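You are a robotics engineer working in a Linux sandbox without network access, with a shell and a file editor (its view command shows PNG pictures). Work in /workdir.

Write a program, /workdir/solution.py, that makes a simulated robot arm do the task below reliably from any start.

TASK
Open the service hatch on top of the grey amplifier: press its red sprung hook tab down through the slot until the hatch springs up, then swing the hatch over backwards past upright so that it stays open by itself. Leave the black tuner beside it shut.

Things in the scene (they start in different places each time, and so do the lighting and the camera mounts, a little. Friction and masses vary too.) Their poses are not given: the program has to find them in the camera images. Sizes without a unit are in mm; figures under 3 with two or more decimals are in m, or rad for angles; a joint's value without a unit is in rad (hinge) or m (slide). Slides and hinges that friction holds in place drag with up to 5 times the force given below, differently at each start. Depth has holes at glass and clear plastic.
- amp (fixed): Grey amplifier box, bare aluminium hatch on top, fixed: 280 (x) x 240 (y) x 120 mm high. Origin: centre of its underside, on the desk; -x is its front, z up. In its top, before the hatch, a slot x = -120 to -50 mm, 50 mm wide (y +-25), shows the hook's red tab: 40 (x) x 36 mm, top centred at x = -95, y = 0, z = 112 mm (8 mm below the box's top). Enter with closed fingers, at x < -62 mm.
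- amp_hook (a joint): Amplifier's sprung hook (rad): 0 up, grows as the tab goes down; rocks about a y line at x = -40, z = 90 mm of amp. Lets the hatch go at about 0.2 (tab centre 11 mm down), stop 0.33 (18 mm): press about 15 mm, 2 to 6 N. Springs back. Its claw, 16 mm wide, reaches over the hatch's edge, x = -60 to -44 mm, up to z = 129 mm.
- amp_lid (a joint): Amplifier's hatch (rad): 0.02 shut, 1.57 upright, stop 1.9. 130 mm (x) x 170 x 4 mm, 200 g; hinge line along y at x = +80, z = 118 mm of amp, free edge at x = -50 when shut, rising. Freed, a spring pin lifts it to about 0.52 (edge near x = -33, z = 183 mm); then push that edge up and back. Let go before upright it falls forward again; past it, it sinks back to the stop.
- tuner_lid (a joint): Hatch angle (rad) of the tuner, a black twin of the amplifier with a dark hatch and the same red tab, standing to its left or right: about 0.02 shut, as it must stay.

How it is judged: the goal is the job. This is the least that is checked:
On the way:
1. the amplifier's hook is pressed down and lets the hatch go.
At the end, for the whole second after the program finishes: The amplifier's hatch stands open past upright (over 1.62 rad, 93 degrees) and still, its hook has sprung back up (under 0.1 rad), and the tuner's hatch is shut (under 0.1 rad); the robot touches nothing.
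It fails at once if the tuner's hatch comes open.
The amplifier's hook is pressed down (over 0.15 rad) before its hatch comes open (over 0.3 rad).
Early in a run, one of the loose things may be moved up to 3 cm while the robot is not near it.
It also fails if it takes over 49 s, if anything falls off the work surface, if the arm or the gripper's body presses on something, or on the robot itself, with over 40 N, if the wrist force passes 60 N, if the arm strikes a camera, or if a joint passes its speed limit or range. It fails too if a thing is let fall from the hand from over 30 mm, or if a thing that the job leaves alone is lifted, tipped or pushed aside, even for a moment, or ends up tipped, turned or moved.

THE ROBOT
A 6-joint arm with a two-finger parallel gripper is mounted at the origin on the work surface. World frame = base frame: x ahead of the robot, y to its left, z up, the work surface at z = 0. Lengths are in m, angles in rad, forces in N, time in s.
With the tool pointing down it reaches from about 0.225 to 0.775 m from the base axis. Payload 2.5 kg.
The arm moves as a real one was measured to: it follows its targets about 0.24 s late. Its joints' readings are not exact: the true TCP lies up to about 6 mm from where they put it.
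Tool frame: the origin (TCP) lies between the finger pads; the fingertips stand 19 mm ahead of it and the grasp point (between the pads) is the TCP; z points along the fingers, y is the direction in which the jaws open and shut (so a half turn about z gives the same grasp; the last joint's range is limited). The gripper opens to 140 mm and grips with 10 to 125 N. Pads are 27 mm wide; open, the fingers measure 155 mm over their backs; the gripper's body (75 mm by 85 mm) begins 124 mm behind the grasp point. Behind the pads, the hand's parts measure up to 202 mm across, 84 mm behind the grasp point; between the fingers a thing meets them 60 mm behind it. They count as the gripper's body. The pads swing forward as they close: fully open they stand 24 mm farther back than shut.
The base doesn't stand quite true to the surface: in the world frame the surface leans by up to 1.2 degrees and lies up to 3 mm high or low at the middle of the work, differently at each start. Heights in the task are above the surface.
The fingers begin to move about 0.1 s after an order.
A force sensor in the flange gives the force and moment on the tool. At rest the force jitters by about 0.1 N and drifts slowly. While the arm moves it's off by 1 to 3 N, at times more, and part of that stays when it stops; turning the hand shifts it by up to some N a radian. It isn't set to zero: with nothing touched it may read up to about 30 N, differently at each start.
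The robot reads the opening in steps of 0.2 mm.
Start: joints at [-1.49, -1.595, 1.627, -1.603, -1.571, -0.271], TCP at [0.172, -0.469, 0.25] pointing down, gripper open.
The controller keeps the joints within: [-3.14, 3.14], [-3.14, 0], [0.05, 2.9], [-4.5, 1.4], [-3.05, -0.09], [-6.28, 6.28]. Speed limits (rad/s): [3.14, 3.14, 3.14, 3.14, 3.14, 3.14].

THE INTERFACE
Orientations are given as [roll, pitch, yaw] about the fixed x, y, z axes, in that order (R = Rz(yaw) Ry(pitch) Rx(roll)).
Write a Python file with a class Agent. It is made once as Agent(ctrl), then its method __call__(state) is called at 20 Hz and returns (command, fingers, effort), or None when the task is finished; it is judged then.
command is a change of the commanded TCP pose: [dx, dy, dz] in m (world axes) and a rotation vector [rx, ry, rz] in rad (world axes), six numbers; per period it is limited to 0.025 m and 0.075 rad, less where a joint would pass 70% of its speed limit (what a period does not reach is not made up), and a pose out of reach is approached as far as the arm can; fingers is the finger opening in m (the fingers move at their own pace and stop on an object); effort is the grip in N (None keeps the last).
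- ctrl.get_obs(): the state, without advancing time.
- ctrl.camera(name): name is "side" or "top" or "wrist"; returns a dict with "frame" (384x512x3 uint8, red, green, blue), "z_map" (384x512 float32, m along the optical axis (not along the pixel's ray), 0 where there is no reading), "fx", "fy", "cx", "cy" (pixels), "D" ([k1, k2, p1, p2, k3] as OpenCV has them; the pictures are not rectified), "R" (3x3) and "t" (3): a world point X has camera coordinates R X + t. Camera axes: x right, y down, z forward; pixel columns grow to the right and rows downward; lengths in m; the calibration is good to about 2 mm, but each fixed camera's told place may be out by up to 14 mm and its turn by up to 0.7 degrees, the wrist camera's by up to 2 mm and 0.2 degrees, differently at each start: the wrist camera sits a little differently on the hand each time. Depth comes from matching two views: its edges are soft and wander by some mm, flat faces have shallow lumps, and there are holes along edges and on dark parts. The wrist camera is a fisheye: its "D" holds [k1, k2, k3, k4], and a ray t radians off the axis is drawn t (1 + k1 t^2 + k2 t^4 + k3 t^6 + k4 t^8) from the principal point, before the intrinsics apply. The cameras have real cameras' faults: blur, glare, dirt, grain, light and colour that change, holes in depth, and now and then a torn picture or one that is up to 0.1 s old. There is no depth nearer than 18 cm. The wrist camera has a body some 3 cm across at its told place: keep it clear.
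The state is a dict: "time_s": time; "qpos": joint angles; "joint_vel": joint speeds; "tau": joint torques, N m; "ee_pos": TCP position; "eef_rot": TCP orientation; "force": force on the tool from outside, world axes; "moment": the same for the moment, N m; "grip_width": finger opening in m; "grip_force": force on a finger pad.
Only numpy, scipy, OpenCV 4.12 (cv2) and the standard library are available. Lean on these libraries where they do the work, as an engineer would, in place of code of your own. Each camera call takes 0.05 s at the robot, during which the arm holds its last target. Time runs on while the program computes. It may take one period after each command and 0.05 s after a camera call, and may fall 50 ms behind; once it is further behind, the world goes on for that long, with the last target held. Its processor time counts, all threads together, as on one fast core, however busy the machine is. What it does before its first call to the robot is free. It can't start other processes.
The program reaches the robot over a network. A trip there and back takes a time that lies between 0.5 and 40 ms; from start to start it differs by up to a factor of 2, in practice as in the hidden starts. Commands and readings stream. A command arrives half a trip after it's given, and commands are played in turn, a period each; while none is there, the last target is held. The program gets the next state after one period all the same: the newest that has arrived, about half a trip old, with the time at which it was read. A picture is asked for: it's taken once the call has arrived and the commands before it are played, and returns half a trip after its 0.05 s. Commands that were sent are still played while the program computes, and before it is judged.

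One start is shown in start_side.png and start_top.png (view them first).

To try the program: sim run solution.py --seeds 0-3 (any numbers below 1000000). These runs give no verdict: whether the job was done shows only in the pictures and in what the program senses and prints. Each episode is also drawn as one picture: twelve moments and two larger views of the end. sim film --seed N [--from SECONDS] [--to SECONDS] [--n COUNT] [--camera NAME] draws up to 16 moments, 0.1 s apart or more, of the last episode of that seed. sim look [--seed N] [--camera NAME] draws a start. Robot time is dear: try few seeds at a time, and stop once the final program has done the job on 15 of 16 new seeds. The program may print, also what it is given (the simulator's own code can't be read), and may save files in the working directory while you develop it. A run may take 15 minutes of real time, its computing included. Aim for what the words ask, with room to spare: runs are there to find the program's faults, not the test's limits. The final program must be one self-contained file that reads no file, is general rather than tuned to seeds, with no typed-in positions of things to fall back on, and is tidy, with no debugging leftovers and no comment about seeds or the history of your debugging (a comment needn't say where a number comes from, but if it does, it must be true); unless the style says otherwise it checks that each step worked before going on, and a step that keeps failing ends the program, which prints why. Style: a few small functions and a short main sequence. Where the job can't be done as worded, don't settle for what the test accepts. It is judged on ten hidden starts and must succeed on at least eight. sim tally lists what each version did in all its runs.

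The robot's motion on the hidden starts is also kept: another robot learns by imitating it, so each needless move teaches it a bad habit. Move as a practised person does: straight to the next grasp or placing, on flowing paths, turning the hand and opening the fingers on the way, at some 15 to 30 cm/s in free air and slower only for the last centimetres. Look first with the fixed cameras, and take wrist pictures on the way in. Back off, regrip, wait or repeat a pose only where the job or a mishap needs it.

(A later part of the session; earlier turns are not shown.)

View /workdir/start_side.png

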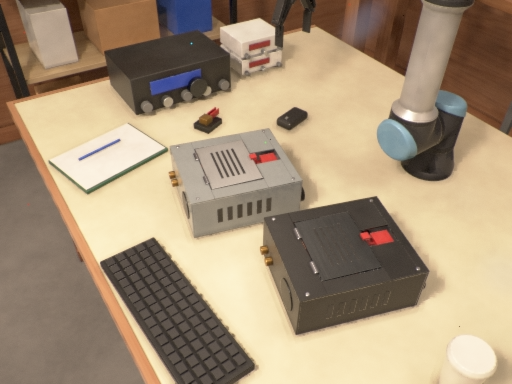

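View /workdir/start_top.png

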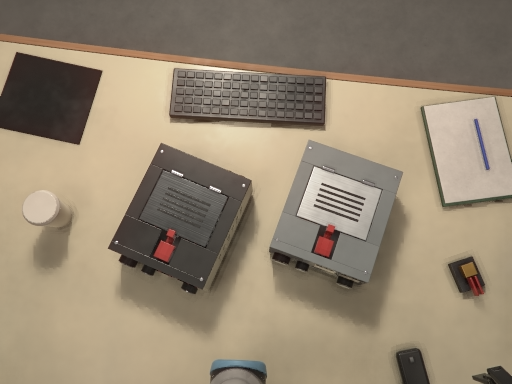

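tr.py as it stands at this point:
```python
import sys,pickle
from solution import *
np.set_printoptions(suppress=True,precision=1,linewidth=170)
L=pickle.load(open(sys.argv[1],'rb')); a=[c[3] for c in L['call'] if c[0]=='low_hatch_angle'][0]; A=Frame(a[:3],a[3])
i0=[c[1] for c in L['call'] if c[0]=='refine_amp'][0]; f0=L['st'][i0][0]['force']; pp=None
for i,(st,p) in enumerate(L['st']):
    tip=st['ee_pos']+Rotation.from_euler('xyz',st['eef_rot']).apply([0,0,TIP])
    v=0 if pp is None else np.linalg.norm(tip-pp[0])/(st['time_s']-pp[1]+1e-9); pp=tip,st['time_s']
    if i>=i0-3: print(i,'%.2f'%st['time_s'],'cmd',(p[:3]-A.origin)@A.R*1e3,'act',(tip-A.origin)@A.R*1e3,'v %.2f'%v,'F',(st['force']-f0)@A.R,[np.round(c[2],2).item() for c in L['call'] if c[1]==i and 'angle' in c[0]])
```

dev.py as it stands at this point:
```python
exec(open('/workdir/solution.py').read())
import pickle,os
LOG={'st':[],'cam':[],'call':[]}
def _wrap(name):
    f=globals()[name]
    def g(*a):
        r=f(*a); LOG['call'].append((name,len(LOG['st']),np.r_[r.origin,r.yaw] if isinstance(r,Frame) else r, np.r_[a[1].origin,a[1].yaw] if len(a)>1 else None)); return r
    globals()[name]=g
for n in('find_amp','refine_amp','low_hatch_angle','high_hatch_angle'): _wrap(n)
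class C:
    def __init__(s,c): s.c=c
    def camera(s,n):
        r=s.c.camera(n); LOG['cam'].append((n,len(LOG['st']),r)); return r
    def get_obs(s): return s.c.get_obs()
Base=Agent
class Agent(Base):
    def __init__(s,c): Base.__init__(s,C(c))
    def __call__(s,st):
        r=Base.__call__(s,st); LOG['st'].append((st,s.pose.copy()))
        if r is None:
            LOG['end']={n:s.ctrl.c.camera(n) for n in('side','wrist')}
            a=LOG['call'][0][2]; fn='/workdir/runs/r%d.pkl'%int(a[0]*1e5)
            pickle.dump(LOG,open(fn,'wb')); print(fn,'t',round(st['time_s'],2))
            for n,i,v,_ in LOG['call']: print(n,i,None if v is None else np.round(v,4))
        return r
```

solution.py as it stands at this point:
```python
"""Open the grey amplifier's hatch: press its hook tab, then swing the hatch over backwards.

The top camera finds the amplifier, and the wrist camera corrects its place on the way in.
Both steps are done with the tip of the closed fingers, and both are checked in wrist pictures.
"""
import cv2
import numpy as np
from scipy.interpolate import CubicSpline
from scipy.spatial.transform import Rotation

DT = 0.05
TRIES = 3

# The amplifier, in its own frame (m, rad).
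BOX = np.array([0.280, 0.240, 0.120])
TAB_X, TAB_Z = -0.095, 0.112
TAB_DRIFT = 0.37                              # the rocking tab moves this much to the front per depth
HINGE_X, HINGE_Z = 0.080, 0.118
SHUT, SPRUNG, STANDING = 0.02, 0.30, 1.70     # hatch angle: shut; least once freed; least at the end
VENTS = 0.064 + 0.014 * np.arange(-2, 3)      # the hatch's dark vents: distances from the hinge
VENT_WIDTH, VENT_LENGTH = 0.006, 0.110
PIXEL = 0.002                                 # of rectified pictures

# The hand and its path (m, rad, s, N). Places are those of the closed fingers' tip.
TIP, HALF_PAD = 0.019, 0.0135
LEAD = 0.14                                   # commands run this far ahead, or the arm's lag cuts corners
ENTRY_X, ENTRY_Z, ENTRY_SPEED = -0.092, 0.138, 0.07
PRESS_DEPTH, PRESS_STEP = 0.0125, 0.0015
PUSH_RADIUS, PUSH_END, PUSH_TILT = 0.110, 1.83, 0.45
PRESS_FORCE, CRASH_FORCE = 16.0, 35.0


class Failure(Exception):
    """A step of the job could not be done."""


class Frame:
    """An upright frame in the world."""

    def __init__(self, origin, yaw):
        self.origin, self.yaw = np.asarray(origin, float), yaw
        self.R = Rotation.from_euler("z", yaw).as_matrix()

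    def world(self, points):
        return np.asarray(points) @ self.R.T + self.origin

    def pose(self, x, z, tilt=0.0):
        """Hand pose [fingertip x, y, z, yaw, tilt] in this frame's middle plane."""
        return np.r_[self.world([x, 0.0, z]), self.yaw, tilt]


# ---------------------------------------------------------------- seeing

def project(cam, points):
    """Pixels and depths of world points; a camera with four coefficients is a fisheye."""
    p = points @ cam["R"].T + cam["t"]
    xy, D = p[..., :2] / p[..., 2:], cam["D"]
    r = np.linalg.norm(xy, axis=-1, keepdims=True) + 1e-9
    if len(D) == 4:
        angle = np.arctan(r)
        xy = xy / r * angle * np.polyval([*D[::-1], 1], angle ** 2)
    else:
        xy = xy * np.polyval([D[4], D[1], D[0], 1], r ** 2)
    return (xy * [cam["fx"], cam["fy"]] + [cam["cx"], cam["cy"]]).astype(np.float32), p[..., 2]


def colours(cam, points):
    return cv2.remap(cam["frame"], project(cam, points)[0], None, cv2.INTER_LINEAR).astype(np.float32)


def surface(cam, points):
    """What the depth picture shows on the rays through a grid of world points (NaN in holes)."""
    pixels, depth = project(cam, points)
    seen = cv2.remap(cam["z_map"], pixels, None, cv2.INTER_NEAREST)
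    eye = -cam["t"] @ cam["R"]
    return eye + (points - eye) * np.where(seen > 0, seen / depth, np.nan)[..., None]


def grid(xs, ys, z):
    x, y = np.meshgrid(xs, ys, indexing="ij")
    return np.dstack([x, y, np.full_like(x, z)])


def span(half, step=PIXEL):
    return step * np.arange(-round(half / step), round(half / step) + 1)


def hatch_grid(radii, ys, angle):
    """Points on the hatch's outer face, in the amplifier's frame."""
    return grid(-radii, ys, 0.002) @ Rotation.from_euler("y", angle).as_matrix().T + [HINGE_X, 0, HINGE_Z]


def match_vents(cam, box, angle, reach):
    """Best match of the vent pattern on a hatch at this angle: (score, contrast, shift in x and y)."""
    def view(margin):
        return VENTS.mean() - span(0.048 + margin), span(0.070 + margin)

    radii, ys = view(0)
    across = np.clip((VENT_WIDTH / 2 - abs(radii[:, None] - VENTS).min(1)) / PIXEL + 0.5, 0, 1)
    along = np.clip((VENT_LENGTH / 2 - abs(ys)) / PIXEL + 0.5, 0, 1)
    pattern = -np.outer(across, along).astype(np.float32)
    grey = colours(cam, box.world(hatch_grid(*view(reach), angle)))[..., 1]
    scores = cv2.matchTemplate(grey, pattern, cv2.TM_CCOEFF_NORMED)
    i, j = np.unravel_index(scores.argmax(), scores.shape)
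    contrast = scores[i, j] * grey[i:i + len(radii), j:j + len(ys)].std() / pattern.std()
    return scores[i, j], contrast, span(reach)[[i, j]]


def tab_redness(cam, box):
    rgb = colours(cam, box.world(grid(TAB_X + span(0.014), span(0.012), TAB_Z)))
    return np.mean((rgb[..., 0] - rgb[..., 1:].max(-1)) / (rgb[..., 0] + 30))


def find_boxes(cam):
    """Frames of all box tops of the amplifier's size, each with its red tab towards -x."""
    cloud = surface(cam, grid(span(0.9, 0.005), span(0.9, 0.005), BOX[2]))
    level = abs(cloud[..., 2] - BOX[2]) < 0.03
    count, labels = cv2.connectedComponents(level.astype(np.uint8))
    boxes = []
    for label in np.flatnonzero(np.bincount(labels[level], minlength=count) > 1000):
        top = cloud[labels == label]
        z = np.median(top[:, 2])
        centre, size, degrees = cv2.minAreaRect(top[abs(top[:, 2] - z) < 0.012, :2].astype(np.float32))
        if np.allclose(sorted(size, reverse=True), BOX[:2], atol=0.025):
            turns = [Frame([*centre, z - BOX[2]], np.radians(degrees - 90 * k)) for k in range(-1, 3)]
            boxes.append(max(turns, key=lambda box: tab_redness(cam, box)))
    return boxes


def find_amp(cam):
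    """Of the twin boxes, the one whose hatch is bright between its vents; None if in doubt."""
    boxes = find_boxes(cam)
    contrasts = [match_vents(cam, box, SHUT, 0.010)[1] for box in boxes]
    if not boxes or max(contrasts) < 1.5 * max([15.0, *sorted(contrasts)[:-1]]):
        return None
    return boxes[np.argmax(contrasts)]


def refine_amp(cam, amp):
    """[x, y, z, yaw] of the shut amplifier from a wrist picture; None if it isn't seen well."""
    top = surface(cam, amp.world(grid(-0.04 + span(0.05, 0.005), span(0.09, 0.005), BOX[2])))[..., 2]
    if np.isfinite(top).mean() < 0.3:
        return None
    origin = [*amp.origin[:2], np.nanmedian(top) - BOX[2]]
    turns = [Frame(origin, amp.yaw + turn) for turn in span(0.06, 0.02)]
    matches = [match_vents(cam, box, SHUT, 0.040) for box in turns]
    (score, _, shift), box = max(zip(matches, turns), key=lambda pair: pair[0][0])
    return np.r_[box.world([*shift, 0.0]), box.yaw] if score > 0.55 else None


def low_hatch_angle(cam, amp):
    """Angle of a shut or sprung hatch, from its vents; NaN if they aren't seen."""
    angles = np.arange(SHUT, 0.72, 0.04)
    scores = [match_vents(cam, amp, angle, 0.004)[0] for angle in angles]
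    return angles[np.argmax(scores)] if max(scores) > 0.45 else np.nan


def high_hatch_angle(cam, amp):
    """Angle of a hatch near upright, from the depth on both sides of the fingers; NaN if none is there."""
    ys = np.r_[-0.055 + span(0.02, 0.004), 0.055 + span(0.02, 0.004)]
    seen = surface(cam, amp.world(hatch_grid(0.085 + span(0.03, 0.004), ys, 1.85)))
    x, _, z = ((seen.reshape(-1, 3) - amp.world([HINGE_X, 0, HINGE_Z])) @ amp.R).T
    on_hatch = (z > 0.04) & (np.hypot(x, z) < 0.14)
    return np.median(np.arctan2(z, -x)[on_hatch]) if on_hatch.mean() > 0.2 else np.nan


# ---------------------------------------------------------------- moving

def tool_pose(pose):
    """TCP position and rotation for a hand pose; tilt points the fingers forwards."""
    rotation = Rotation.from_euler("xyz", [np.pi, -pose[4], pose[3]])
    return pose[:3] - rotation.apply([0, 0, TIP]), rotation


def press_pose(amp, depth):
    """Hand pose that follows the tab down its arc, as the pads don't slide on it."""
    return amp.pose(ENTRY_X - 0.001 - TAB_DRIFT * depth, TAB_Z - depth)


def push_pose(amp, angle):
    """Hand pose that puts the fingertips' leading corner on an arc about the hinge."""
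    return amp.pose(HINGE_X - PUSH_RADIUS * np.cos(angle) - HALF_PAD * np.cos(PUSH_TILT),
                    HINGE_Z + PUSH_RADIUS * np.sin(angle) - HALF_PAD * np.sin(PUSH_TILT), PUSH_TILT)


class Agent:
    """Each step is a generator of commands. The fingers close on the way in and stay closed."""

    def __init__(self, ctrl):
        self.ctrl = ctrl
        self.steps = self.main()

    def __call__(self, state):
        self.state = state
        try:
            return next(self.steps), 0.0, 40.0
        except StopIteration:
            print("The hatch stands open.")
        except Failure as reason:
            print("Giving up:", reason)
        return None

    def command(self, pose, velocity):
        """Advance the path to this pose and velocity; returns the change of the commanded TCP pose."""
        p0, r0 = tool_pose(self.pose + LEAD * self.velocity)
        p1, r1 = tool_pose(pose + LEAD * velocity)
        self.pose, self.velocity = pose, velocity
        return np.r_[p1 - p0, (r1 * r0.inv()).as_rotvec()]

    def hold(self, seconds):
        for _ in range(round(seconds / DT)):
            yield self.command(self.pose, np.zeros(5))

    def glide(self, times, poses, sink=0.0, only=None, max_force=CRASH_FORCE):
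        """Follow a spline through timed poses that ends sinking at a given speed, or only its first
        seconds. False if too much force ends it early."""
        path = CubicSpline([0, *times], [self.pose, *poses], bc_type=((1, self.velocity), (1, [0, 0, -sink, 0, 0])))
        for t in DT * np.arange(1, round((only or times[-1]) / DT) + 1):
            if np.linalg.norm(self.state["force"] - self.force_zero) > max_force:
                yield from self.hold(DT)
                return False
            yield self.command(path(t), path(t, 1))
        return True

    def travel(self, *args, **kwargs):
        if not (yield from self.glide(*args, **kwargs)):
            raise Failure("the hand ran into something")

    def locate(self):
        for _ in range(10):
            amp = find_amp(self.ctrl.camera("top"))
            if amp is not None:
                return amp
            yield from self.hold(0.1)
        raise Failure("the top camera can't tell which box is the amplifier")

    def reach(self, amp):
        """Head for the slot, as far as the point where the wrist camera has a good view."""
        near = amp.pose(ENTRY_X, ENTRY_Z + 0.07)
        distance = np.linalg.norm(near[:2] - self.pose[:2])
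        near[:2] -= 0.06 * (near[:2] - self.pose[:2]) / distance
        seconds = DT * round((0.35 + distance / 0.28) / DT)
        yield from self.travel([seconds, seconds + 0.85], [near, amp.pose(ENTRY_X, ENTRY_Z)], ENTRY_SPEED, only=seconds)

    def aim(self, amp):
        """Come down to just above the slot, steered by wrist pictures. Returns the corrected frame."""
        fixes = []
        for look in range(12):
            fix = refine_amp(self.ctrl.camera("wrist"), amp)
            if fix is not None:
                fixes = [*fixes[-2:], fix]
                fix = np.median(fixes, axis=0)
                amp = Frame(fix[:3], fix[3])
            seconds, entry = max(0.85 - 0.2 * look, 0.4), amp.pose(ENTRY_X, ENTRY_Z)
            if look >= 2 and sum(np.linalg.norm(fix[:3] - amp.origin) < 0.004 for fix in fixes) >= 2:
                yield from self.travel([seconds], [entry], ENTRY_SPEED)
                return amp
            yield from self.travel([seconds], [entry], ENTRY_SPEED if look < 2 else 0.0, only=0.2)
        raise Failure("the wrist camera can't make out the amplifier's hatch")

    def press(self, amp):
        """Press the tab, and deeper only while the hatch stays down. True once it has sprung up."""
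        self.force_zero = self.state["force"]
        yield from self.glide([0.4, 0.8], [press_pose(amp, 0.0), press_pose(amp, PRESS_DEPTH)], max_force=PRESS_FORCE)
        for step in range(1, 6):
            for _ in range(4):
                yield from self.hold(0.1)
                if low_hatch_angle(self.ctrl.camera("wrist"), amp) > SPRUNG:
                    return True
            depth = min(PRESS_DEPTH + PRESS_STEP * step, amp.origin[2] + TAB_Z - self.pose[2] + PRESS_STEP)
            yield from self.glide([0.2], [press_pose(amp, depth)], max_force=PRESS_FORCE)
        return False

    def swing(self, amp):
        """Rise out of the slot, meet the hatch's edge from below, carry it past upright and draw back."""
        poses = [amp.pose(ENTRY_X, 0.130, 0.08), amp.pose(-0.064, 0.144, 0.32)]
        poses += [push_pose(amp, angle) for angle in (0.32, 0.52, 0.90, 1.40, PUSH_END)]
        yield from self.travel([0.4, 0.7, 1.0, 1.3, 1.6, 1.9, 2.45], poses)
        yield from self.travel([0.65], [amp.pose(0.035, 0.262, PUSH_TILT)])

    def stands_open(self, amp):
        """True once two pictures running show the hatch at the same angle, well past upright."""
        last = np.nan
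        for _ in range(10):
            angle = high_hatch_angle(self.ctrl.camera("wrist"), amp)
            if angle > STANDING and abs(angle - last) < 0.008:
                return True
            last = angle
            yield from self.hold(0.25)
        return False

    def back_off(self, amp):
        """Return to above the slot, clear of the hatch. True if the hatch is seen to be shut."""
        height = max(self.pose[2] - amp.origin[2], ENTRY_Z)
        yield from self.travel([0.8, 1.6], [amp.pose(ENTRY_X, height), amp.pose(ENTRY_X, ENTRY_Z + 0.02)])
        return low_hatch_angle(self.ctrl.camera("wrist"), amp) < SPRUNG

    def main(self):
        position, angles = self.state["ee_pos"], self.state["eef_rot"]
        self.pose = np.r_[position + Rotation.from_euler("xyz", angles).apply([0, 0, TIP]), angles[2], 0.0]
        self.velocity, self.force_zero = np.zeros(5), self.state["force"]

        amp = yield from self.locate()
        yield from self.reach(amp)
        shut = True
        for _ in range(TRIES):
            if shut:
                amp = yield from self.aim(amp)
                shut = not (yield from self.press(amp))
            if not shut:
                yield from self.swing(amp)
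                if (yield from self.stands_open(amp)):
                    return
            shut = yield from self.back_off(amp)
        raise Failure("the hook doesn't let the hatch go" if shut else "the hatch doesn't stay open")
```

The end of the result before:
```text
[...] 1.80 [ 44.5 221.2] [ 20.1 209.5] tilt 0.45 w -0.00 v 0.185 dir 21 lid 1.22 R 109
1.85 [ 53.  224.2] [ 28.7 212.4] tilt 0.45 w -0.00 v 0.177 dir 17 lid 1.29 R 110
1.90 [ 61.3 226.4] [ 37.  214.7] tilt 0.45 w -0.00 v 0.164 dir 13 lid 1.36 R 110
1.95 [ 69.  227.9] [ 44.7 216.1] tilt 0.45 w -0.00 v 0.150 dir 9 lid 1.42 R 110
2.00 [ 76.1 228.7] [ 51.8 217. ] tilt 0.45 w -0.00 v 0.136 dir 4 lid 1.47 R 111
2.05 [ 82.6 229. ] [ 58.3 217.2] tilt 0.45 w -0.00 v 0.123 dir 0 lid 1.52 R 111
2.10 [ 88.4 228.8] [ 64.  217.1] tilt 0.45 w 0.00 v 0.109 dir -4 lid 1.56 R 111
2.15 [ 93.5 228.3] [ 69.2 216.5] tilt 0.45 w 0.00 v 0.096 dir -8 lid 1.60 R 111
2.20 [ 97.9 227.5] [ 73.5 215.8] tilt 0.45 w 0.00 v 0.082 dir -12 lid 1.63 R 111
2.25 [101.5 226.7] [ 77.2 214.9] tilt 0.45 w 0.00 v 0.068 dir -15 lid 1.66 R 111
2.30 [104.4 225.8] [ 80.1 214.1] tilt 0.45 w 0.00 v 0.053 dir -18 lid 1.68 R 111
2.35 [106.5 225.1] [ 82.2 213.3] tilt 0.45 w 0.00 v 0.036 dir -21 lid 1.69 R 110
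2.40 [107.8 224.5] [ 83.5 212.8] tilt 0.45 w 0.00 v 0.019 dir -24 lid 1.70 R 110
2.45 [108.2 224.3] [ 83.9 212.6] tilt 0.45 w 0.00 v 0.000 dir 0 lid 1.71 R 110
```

```bash
cd /workdir; rm runs/*; cat > sm.py <<'E'
import sys,pickle,glob
from solution import *
np.set_printoptions(suppress=True,precision=1,linewidth=190)
ims=[]
for fn in sorted(glob.glob('runs/*')):
    L=pickle.load(open(fn,'rb')); lo=[c for c in L['call'] if c[0]=='low_hatch_angle']; a=lo[0][3]; A=Frame(a[:3],a[3])
    t=np.array([s['time_s'] for s,_ in L['st']]); tip=np.array([s['ee_pos']+Rotation.from_euler('xyz',s['eef_rot']).apply([0,0,TIP]) for s,_ in L['st']]); tip=(tip-A.origin)@A.R*1e3
    F=np.array([s['force'] for s,_ in L['st']])@A.R; ib=tip[:,2].argmin(); i0=np.argmax(tip[:,2]<125); F-=F[i0-5:i0].mean(0); n=np.linalg.norm(F,axis=1)
    it=i0+np.argmax(F[i0:,2]>2.5); ip=i0+n[i0:ib+5].argmax(); il=ib+14+n[ib+14:].argmax()
    v=np.linalg.norm(np.diff(tip,axis=0),axis=1)/np.maximum(np.diff(t),1e-3)
    fx=np.array([c[2][:3] for c in L['call'] if c[0]=='refine_amp' and c[2] is not None])
    print(fn[5:-4],'T %.1f vmax %.0f'%(t[-1],np.sort(v)[-3]),'fixes',len(fx),np.ptp(fx,axis=0)*1e3,'touch %.1f low %.1f'%(tip[it,2],tip[ib,2]),'Fp',F[ip],'Fl',F[il],tip[il,[0,2]],['%.2f'%c[2] for c in lo],['%.3f'%c[2] for c in L['call'] if c[0]=='high_hatch_angle'])
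    ims.append(L['end']['side']['frame'][40:370,130:460])
while len(ims)%4: ims.append(ims[0]*0)
cv2.imwrite('pics/end.png',np.vstack([np.hstack(ims[i:i+4]) for i in range(0,len(ims),4)])[...,::-1])
E
sim run dev.py --seeds 0-3 | grep -v -e _amp -e _angle; python3 sm.py; python3 tr.py runs/r558*
```

```text
seed 0: ran (10.12 s)
  peaks (forces smoothed over 0.04 s; joint_speed as a share of its limit): {'wrist_N': 7.96, 'joint_speed': 0.32}
  printed:
    The hatch stands open.
    /workdir/runs/r55855.pkl t 8.65
seed 1: ran (8.59 s)
  peaks (forces smoothed over 0.04 s; joint_speed as a share of its limit): {'wrist_N': 11.26, 'joint_speed': 0.26}
  printed:
    The hatch stands open.
    /workdir/runs/r51929.pkl t 7.12
seed 2: ran (10.04 s)
  peaks (forces smoothed over 0.04 s; joint_speed as a share of its limit): {'wrist_N': 7.05, 'joint_speed': 0.32}
  printed:
    The hatch stands open.
    /workdir/runs/r52920.pkl t 8.57
seed 3: ran (8.86 s)
  peaks (forces smoothed over 0.04 s; joint_speed as a share of its limit): {'wrist_N': 7.86, 'joint_speed': 0.23}
  printed:
    The hatch stands open.
    /workdir/runs/r50676.pkl t 7.38
seed 0 drawn, picture: /workdir/pics/film_22_0.png
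seed 1 drawn, picture: /workdir/pics/film_22_1.png
seed 2 drawn, picture: /workdir/pics/film_22_2.png
seed 3 drawn, picture: /workdir/pics/film_22_3.png
4 run
r50676 T 7.4 vmax 236 fixes 3 [0.  0.  0.9] touch 109.7 low 99.8 Fp [-6.1  1.3  5.8] Fl [-1.7  0.4 -4.4] [-33.1 150.5] ['0.10', '0.30', '0.50'] ['1.866', '1.869']
r51929 T 7.1 vmax 244 fixes 3 [0.6 1.9 0.9] touch 112.3 low 99.8 Fp [-8.5  2.6  7.1] Fl [-4.7 -0.   2.8] [ 13.8 207.2] ['0.46'] ['1.918', '1.918']
r52920 T 8.6 vmax 308 fixes 3 [0.  0.  0.2] touch 107.3 low 99.9 Fp [-4.1 -1.1  6.7] Fl [-4.1 -1.2  0.2] [  6.2 202.5] ['0.10', '0.42'] ['1.812', '1.812']
r55855 T 8.7 vmax 308 fixes 3 [0.  0.  0.2] touch 109.6 low 99.9 Fp [-5.6 -0.6  7.8] Fl [ 0.6  0.5 -6.2] [ 47.8 220.2] ['0.22', '0.46'] ['1.817', '1.819']
57 2.91 cmd [-96.2 -74.7 215.6] act [ -98.8 -106.2  224.8] v 0.23 F [ 0.2 -1.  -0.6] []
58 2.96 cmd [-95.  -65.9 212.4] act [-97.5 -95.7 222.2] v 0.22 F [-1.2 -0.3  0. ] []
59 3.01 cmd [-93.9 -57.8 209. ] act [-96.3 -85.8 219.4] v 0.21 F [-2.1 -1.8 -0.3] []
60 3.06 cmd [-93.  -50.3 205.4] act [-95.1 -76.3 216.4] v 0.20 F [0. 0. 0.] []
61 3.17 cmd [-92.2 -43.4 201.6] act [-92.8 -57.  208.8] v 0.18 F [-1.5 -0.1 -0.9] []
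62 3.23 cmd [-91.6 -37.1 197.6] act [-92.2 -50.7 205.9] v 0.14 F [-0.8 -1.4  0.7] []
63 3.27 cmd [-91.2 -31.4 193.4] act [-91.6 -45.1 203.2] v 0.12 F [-1.4 -0.4  0.4] []
64 3.33 cmd [-90.9 -26.2 189.1] act [-91.2 -39.8 200.1] v 0.12 F [-0.3 -1.3 -0.5] []
65 3.44 cmd [-90.7 -21.6 184.7] act [-90.5 -28.6 192. ] v 0.12 F [-1.6 -0.5 -0. ] []
66 3.49 cmd [-90.7 -17.5 180.3] act [-90.4 -24.9 188.9] v 0.10 F [-2.1 -0.2 -0.7] []
67 3.54 cmd [-90.7 -13.9 175.8] act [-90.2 -21.6 185.8] v 0.09 F [-1.  -0.9 -1.1] []
68 3.59 cmd [-90.8 -10.7 171.3] act [-90.2 -18.4 182.6] v 0.09 F [-1.3 -0.2 -0.6] []
69 3.71 cmd [-90.9  -8.  166.8] act [-90.4 -11.7 173.9] v 0.09 F [-0.9 -1.2 -0.8] []
70 3.76 cmd [-91.1  -5.8 162.3] act [-90.5  -9.5 170.7] v 0.08 F [-1.  -0.8 -0. ] []
71 3.81 cmd [-91.3  -3.9 157.9] act [-90.6  -7.6 167.6] v 0.07 F [-0.9 -1.5 -0.8] []
72 3.86 cmd [-91.5  -2.5 153.6] act [-90.7  -5.9 164.3] v 0.07 F [-1.4 -1.4  0.2] []
73 3.91 cmd [-91.7  -1.3 149.5] act [-90.9  -4.3 160.8] v 0.08 F [-0.8 -0.2 -0.7] []
74 3.96 cmd [-91.9  -0.6 145.4] act [-91.1  -2.9 157.1] v 0.08 F [-1.6 -0.7  0. ] []
75 4.01 cmd [-92.   -0.1 141.6] act [-91.3  -1.7 153.2] v 0.08 F [-1.3  0.1 -0.4] []
76 4.06 cmd [-92.  -0. 138.] act [-91.5  -0.9 149.3] v 0.08 F [-1.4 -0.3  0.4] []
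77 4.11 cmd [-92.    0.  134.5] act [-91.7  -0.2 145.5] v 0.08 F [-0.7 -0.9  0.1] []
78 4.16 cmd [-92.  -0. 131.] act [-91.8   0.1 141.7] v 0.07 F [-1.1 -1.3 -0.4] []
79 4.21 cmd [-91.9   0.  127.6] act [-91.9   0.2 138.2] v 0.07 F [-0.6 -0.5 -0.4] []
80 4.26 cmd [-92.   -0.  124.2] act [-91.9   0.3 134.7] v 0.07 F [ 0.  -1.5 -0.3] []
81 4.31 cmd [-92.1  -0.  121. ] act [-91.8   0.2 131.3] v 0.07 F [-1.1 -0.9 -1.6] []
82 4.36 cmd [-92.3  -0.  117.8] act [-91.8   0.2 127.9] v 0.07 F [-1.5 -1.2 -1.3] []
83 4.41 cmd [-92.6  -0.  114.8] act [-91.9   0.1 124.5] v 0.07 F [-2.  -0.2 -0.7] []
84 4.46 cmd [-93.  -0. 112.] act [-92.    0.1 121.3] v 0.07 F [-0.4 -0.7  0. ] []
85 4.51 cmd [-93.6   0.  109.4] act [-92.2   0.1 118.1] v 0.06 F [-1.  -1.4 -0.3] []
86 4.56 cmd [-94.3   0.  107. ] act [-92.5   0.1 115.1] v 0.06 F [-1.   0.1 -1. ] []
87 4.61 cmd [-95.1   0.  104.8] act [-92.9   0.1 112.3] v 0.06 F [-2.1 -0.6 -0.3] []
88 4.66 cmd [-95.8   0.  103. ] act [-93.5   0.1 109.6] v 0.05 F [-4.1 -1.4  4.7] []
89 4.71 cmd [-96.5   0.  101.5] act [-94.4   0.1 107.3] v 0.05 F [-6.4 -1.6  7. ] []
90 4.76 cmd [-97.1   0.  100.4] act [-95.3   0.1 105.2] v 0.05 F [-6.  -1.8  5.2] []
91 4.81 cmd [-97.5   0.   99.7] act [-96.    0.2 103.4] v 0.04 F [-5.8 -1.7  5.8] []
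92 4.86 cmd [-97.6   0.   99.5] act [-96.5   0.2 102. ] v 0.03 F [-3.8 -1.7  4.7] []
93 4.91 cmd [-97.6   0.   99.5] act [-96.9   0.2 101. ] v 0.02 F [-1.9 -0.8  4.5] []
94 4.96 cmd [-97.6   0.   99.5] act [-97.1   0.2 100.3] v 0.01 F [-1.7 -0.4  4. ] []
95 5.01 cmd [-97.6   0.   99.5] act [-97.2   0.2 100. ] v 0.01 F [-1.2 -0.8  4.1] [0.22]
96 5.12 cmd [-97.6   0.   99.5] act [-97.3   0.2  99.9] v 0.00 F [-1.6 -0.9  4.4] []
97 5.17 cmd [-97.7   0.  100.3] act [-97.2   0.2  99.9] v 0.00 F [-1.4 -1.   4.7] [0.46]
98 5.29 cmd [-97.8   0.  102.7] act [-97.2   0.2  99.9] v 0.00 F [-1.3 -0.9  4.9] []
99 5.34 cmd [-97.9   0.  106.2] act [-97.3   0.2 100.1] v 0.00 F [-0.6 -0.7  4. ] []
100 5.39 cmd [-97.7   0.  110.5] act [-97.2   0.1 101. ] v 0.02 F [ 1.4 -0.3  2.8] []
101 5.44 cmd [-97.1   0.  115.4] act [-97.3   0.1 103.1] v 0.04 F [ 1.2 -1.6  2.5] []
102 5.49 cmd [-96.1   0.  120.4] act [-97.3   0.  106.2] v 0.06 F [ 1.4 -1.5  1.1] []
103 5.54 cmd [-94.4  -0.  125.4] act [-97.1   0.  110.2] v 0.08 F [ 0.3 -1.  -0.3] []
104 5.59 cmd [-92.  -0. 130.] act [-96.7   0.  114.7] v 0.09 F [-2.6 -0.9 -1.1] []
105 5.64 cmd [-88.7  -0.  133.9] act [-95.7   0.  119.5] v 0.10 F [-1.7 -1.1 -1.5] []
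106 5.69 cmd [-84.7  -0.  137.1] act [-94.   -0.  124.3] v 0.10 F [-1.  -1.1 -0.8] []
107 5.74 cmd [-80.   -0.  139.7] act [-91.5   0.  128.8] v 0.10 F [-0.8 -0.7 -0.3] []
108 5.79 cmd [-74.9   0.  141.7] act [-88.2   0.  132.6] v 0.10 F [-0.4 -1.4 -1.1] []
109 5.84 cmd [-69.5  -0.  143.1] act [-84.1   0.  135.6] v 0.10 F [ 0.1 -1.2 -1.8] []
110 5.89 cmd [-64.  -0. 144.] act [-79.5   0.1 138. ] v 0.10 F [-1.  -2.  -1.7] []
111 5.94 cmd [-58.5  -0.  144.5] act [-74.4   0.2 139.9] v 0.11 F [-0.5 -0.8 -2.6] []
112 5.99 cmd [-53.1  -0.  144.6] act [-69.    0.2 141.2] v 0.11 F [-1.   0.5 -2.9] []
113 6.04 cmd [-48.1  -0.  144.7] act [-63.5   0.3 142.1] v 0.11 F [-1.  -1.4 -2.8] []
114 6.09 cmd [-43.6  -0.  145. ] act [-58.1   0.4 142.8] v 0.11 F [-0.7 -0.4 -4.7] []
115 6.14 cmd [-39.7  -0.  145.6] act [-53.    0.4 143.2] v 0.10 F [-1.2 -0.5 -3.3] []
116 6.19 cmd [-36.6  -0.  146.7] act [-48.1   0.3 143.6] v 0.10 F [-0.5 -2.1 -4.4] []
117 6.24 cmd [-34.4  -0.  148.6] act [-43.7   0.3 144.1] v 0.09 F [-1.7 -0.8 -5.3] []
118 6.29 cmd [-32.8  -0.  151.1] act [-40.    0.2 144.9] v 0.08 F [-0.7 -1.3 -4.5] []
119 6.34 cmd [-31.7   0.  154.3] act [-37.    0.1 146.1] v 0.07 F [-0.  -0.7 -5.4] []
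120 6.39 cmd [-30.6   0.  158. ] act [-34.7   0.  148. ] v 0.06 F [ 0.  -1.6 -5.5] []
121 6.44 cmd [-29.4  -0.  162.2] act [-33.    0.  150.5] v 0.06 F [-0.5 -0.6 -5.9] []
122 6.49 cmd [-27.6  -0.  166.8] act [-31.8   0.1 153.5] v 0.07 F [-1.  -1.1 -6.9] []
123 6.54 cmd [-25.2  -0.  171.8] act [-30.6   0.  157.1] v 0.08 F [-1.1 -1.3 -6.5] []
124 6.59 cmd [-21.9   0.  177. ] act [-29.2   0.1 161.2] v 0.09 F [-0.8 -1.1 -6.7] []
125 6.64 cmd [-17.8   0.  182.4] act [-27.4   0.1 165.8] v 0.10 F [-0.6 -0.9 -6.2] []
126 6.69 cmd [-12.9  -0.  187.8] act [-25.    0.2 170.8] v 0.11 F [ 0.5 -0.2 -6.4] []
127 6.74 cmd [ -7.2   0.  193.1] act [-21.9   0.2 176. ] v 0.12 F [-2.  -1.2 -5.8] []
128 6.79 cmd [ -0.5  -0.  198.3] act [-17.9   0.2 181.4] v 0.13 F [-1.5 -1.3 -6.5] []
129 6.84 cmd [  6.9  -0.  203.2] act [-13.2   0.3 186.7] v 0.14 F [-1.1 -1.3 -6.4] []
130 6.89 cmd [ 15.1  -0.  207.7] act [ -7.6   0.3 192.1] v 0.16 F [-1.5 -2.1 -4.2] []
131 6.94 cmd [ 23.6  -0.  211.8] act [ -1.1   0.3 197.4] v 0.17 F [-2.5 -2.6 -4.7] []
132 6.99 cmd [ 32.3   0.  215.4] act [  6.2   0.3 202.5] v 0.18 F [-1.7 -2.1 -4.7] []
133 7.04 cmd [ 40.9  -0.  218.3] act [ 14.2   0.4 207.2] v 0.18 F [-2.4 -2.2 -3.2] []
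134 7.09 cmd [ 49.1  -0.  220.5] act [ 22.5   0.5 211.4] v 0.19 F [-3.4 -1.4 -3.7] []
135 7.14 cmd [ 56.9  -0.  222. ] act [ 31.1   0.4 215. ] v 0.19 F [-2.  -1.8 -4.1] []
136 7.19 cmd [ 64.    0.  222.8] act [ 39.6   0.4 217.9] v 0.18 F [-1.2 -0.9 -5.5] []
137 7.24 cmd [ 70.4  -0.  223.1] act [ 47.8   0.4 220.2] v 0.17 F [-0.2 -0.6 -7. ] []
138 7.29 cmd [ 76.2   0.  222.9] act [ 55.6   0.4 221.8] v 0.16 F [-1.9 -2.  -6.2] []
139 7.34 cmd [ 81.3   0.  222.4] act [ 62.8   0.4 222.8] v 0.15 F [-0.1 -1.2 -5.1] []
140 7.39 cmd [ 85.7   0.  221.7] act [ 69.4   0.3 223.2] v 0.13 F [-0.9 -0.5 -4.3] []
141 7.44 cmd [ 89.4  -0.  220.8] act [ 75.3   0.3 223.1] v 0.12 F [-1.  -0.4 -5.7] []
142 7.49 cmd [ 92.2   0.  219.9] act [ 80.6   0.3 222.6] v 0.10 F [-1.1  0.4 -3.4] []
143 7.54 cmd [ 94.3  -0.  219.2] act [ 85.1   0.2 222. ] v 0.09 F [-0.5  0.6 -4.3] []
144 7.59 cmd [ 95.6  -0.  218.7] act [ 88.9   0.2 221.2] v 0.08 F [-0.1 -0.4 -4.5] []
145 7.64 cmd [ 96.   -0.  218.5] act [ 91.9   0.1 220.3] v 0.06 F [ 0.1 -0.4 -4.4] []
146 7.69 cmd [ 95.   -0.  219.2] act [ 94.    0.  219.5] v 0.05 F [ 0.1 -0.1 -4.2] []
147 7.74 cmd [ 92.1  -0.  221.2] act [ 95.4  -0.  218.9] v 0.03 F [-0.  -0.1 -4.7] []
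148 7.79 cmd [ 87.8  -0.  224.3] act [ 95.8  -0.  218.6] v 0.01 F [ 0.8  0.1 -5.5] []
149 7.84 cmd [ 82.3   0.  228.3] act [ 94.7  -0.1 219.2] v 0.02 F [ 1.3 -0.4 -4.8] []
150 7.89 cmd [ 75.9   0.  232.8] act [ 92.1  -0.1 220.9] v 0.06 F [ 1.5 -0.3 -5.3] []
151 7.94 cmd [ 69.    0.  237.7] act [ 88.1  -0.1 223.8] v 0.10 F [ 0.3 -1.2 -5. ] []
152 7.99 cmd [ 62.   -0.  242.7] act [ 82.9  -0.  227.7] v 0.13 F [ 0.3 -1.7 -5.6] []
153 8.04 cmd [ 55.1   0.  247.6] act [ 76.8   0.1 232.2] v 0.15 F [ 0.8 -0.  -5.4] []
154 8.09 cmd [ 48.8   0.  252.2] act [ 70.2   0.2 237.1] v 0.17 F [ 0.1 -0.1 -4.2] []
155 8.14 cmd [ 43.3  -0.  256.1] act [ 63.3   0.3 242.1] v 0.17 F [-0.4 -1.  -4.5] []
156 8.19 cmd [ 38.9   0.  259.2] act [ 56.5   0.3 247.1] v 0.17 F [ 0.1 -0.4 -4.2] []
157 8.24 cmd [ 36.    0.  261.3] act [ 50.1   0.4 251.7] v 0.16 F [-0.1 -1.  -4.2] []
158 8.29 cmd [ 35.   0. 262.] act [ 44.5   0.4 255.8] v 0.14 F [ 0.2 -1.1 -4.3] []
159 8.34 cmd [ 35.   0. 262.] act [ 40.1   0.4 259. ] v 0.11 F [-0.6 -1.4 -3.2] [1.82]
160 8.45 cmd [ 35.   0. 262.] act [ 35.5   0.3 262.2] v 0.05 F [-0.2 -0.4 -3.9] []
161 8.50 cmd [ 35.   0. 262.] act [ 35.    0.2 262.4] v 0.01 F [ 0.9 -0.3 -4.8] []
162 8.55 cmd [ 35.   0. 262.] act [ 34.8   0.1 262.4] v 0.00 F [ 0.4 -0.5 -4.9] []
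163 8.60 cmd [ 35.   0. 262.] act [ 34.8   0.1 262.3] v 0.00 F [ 0.7 -0.7 -4.8] []
164 8.65 cmd [ 35.   0. 262.] act [ 34.8   0.  262.2] v 0.00 F [ 0.8 -1.  -5. ] [1.82]
```

```bash
cd /workdir; python3 - <<'E'
s=open('solution.py').read()
s=s.replace("= 0.0125, 0.0015","= 0.013, 0.0015")
s=s.replace("for step in range(1, 6):","for _ in range(5):")
s=s.replace("depth = min(PRESS_DEPTH + PRESS_STEP * step, amp.origin[2] + TAB_Z - self.pose[2] + PRESS_STEP)","depth = amp.origin[2] + TAB_Z - self.pose[2] + PRESS_STEP")
a=s.index("            seconds, entry = max("); b=s.index('        raise Failure("the wrist camera')
s=s[:a]+'''            seconds, entry = max(0.85 - 0.2 * look, 0.4), amp.pose(ENTRY_X, ENTRY_Z)
            if look < 2:
                yield from self.travel([seconds], [entry], ENTRY_SPEED, only=0.2)
            elif sum(np.linalg.norm(fix[:3] - amp.origin) < 0.004 for fix in fixes) < 2:
                yield from self.travel([seconds], [amp.pose(ENTRY_X, WAIT_Z)], only=0.2)
            else:
                yield from self.travel([seconds], [entry], ENTRY_SPEED)
                return amp
'''+s[b:]
s=s.replace("Come down to just above the slot, steered by wrist pictures. Returns the corrected frame.","Come down to the slot, steered by wrist pictures of which two must agree. Returns the corrected frame.")
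s=s.replace("PRESS_DEPTH, PRESS_STEP =","WAIT_Z = 0.160\nPRESS_DEPTH, PRESS_STEP =")
s=s.replace("amp.pose(ENTRY_X, ENTRY_Z + 0.02)])","amp.pose(ENTRY_X, WAIT_Z)])").replace("self.pose[2] - amp.origin[2], ENTRY_Z)","self.pose[2] - amp.origin[2], ENTRY_Z)")
open('solution.py','w').write(s)
E
cat > fault.py <<'E'
exec(open('/workdir/dev.py').read())
_r=refine_amp; cnt=[0]
def refine_amp(c,a):
    cnt[0]+=1
    return None if cnt[0]<4 else _r(c,a)
_p,_s=Base.press,Base.swing; n={'p':0,'s':0}
def press(s,a):
    global PRESS_DEPTH
    n['p']+=1; PRESS_DEPTH=[-0.002,0.007][min(n['p']-1,1)]
    return (yield from _p(s,a))
_pp=push_pose
def push_pose(a,x): return _pp(a,min(x,1.2) if n['s']==1 else x)
def swing(s,a):
    n['s']+=1
    return (yield from _s(s,a))
Base.press,Base.swing=press,swing
E
rm runs/*; sim run fault.py --seeds 1-2
```

```text
seed 1: stopped at 24.32 s: the program stopped with an error, or used up its computing time (24.32 s)
  peaks (forces smoothed over 0.04 s; joint_speed as a share of its limit): {'wrist_N': 10.71, 'joint_speed': 0.26}
  printed:
    Traceback (most recent call last):
      File "<string>", line 23, in __call__
    OSError: [Errno 27] File too large
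    The hatch stands open.
seed 2: stopped at 27.48 s: the program stopped with an error, or used up its computing time (27.48 s)
  peaks (forces smoothed over 0.04 s; joint_speed as a share of its limit): {'wrist_N': 5.47, 'joint_speed': 0.34}
  printed:
    Traceback (most recent call last):
      File "<string>", line 23, in __call__
    OSError: [Errno 27] File too large
    The hatch stands open.
seed 1 drawn, picture: /workdir/pics/film_24_1.png
seed 2 drawn, picture: /workdir/pics/film_24_2.png
2 run
```

View /workdir/pics/film_24_2.png

```bash
cd /workdir; rm -f runs/*; sed -i "s/; LOG\['cam'\].append((n,len(LOG\['st'\]),r))//" dev.py; sim film --seed 1 --from 2 --to 24 --n 16 --camera side
```

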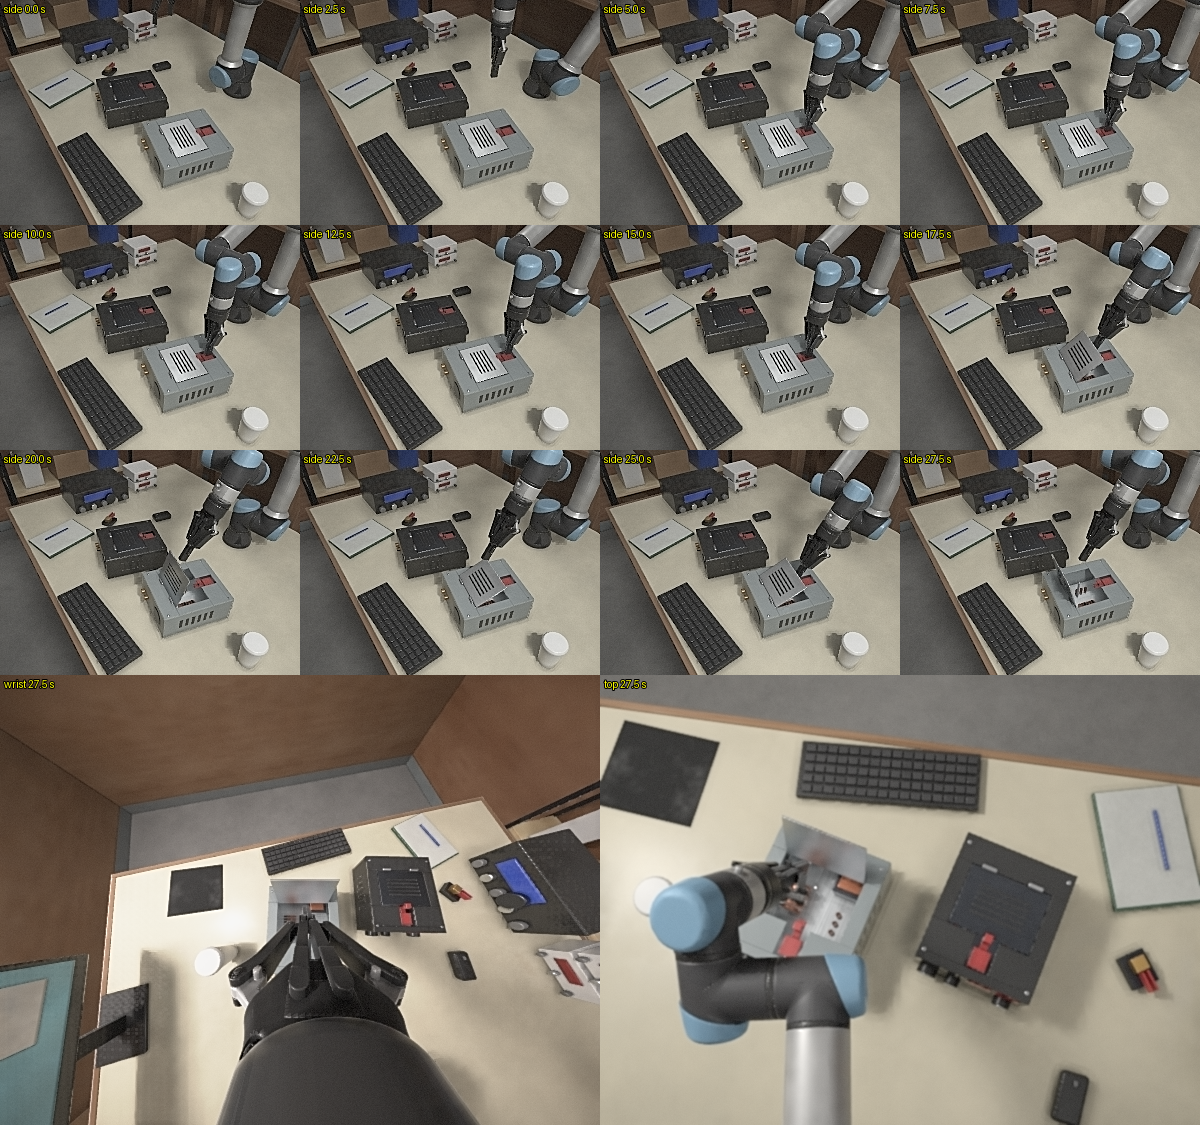

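```text
picture: /workdir/pics/part_2_1.png
```

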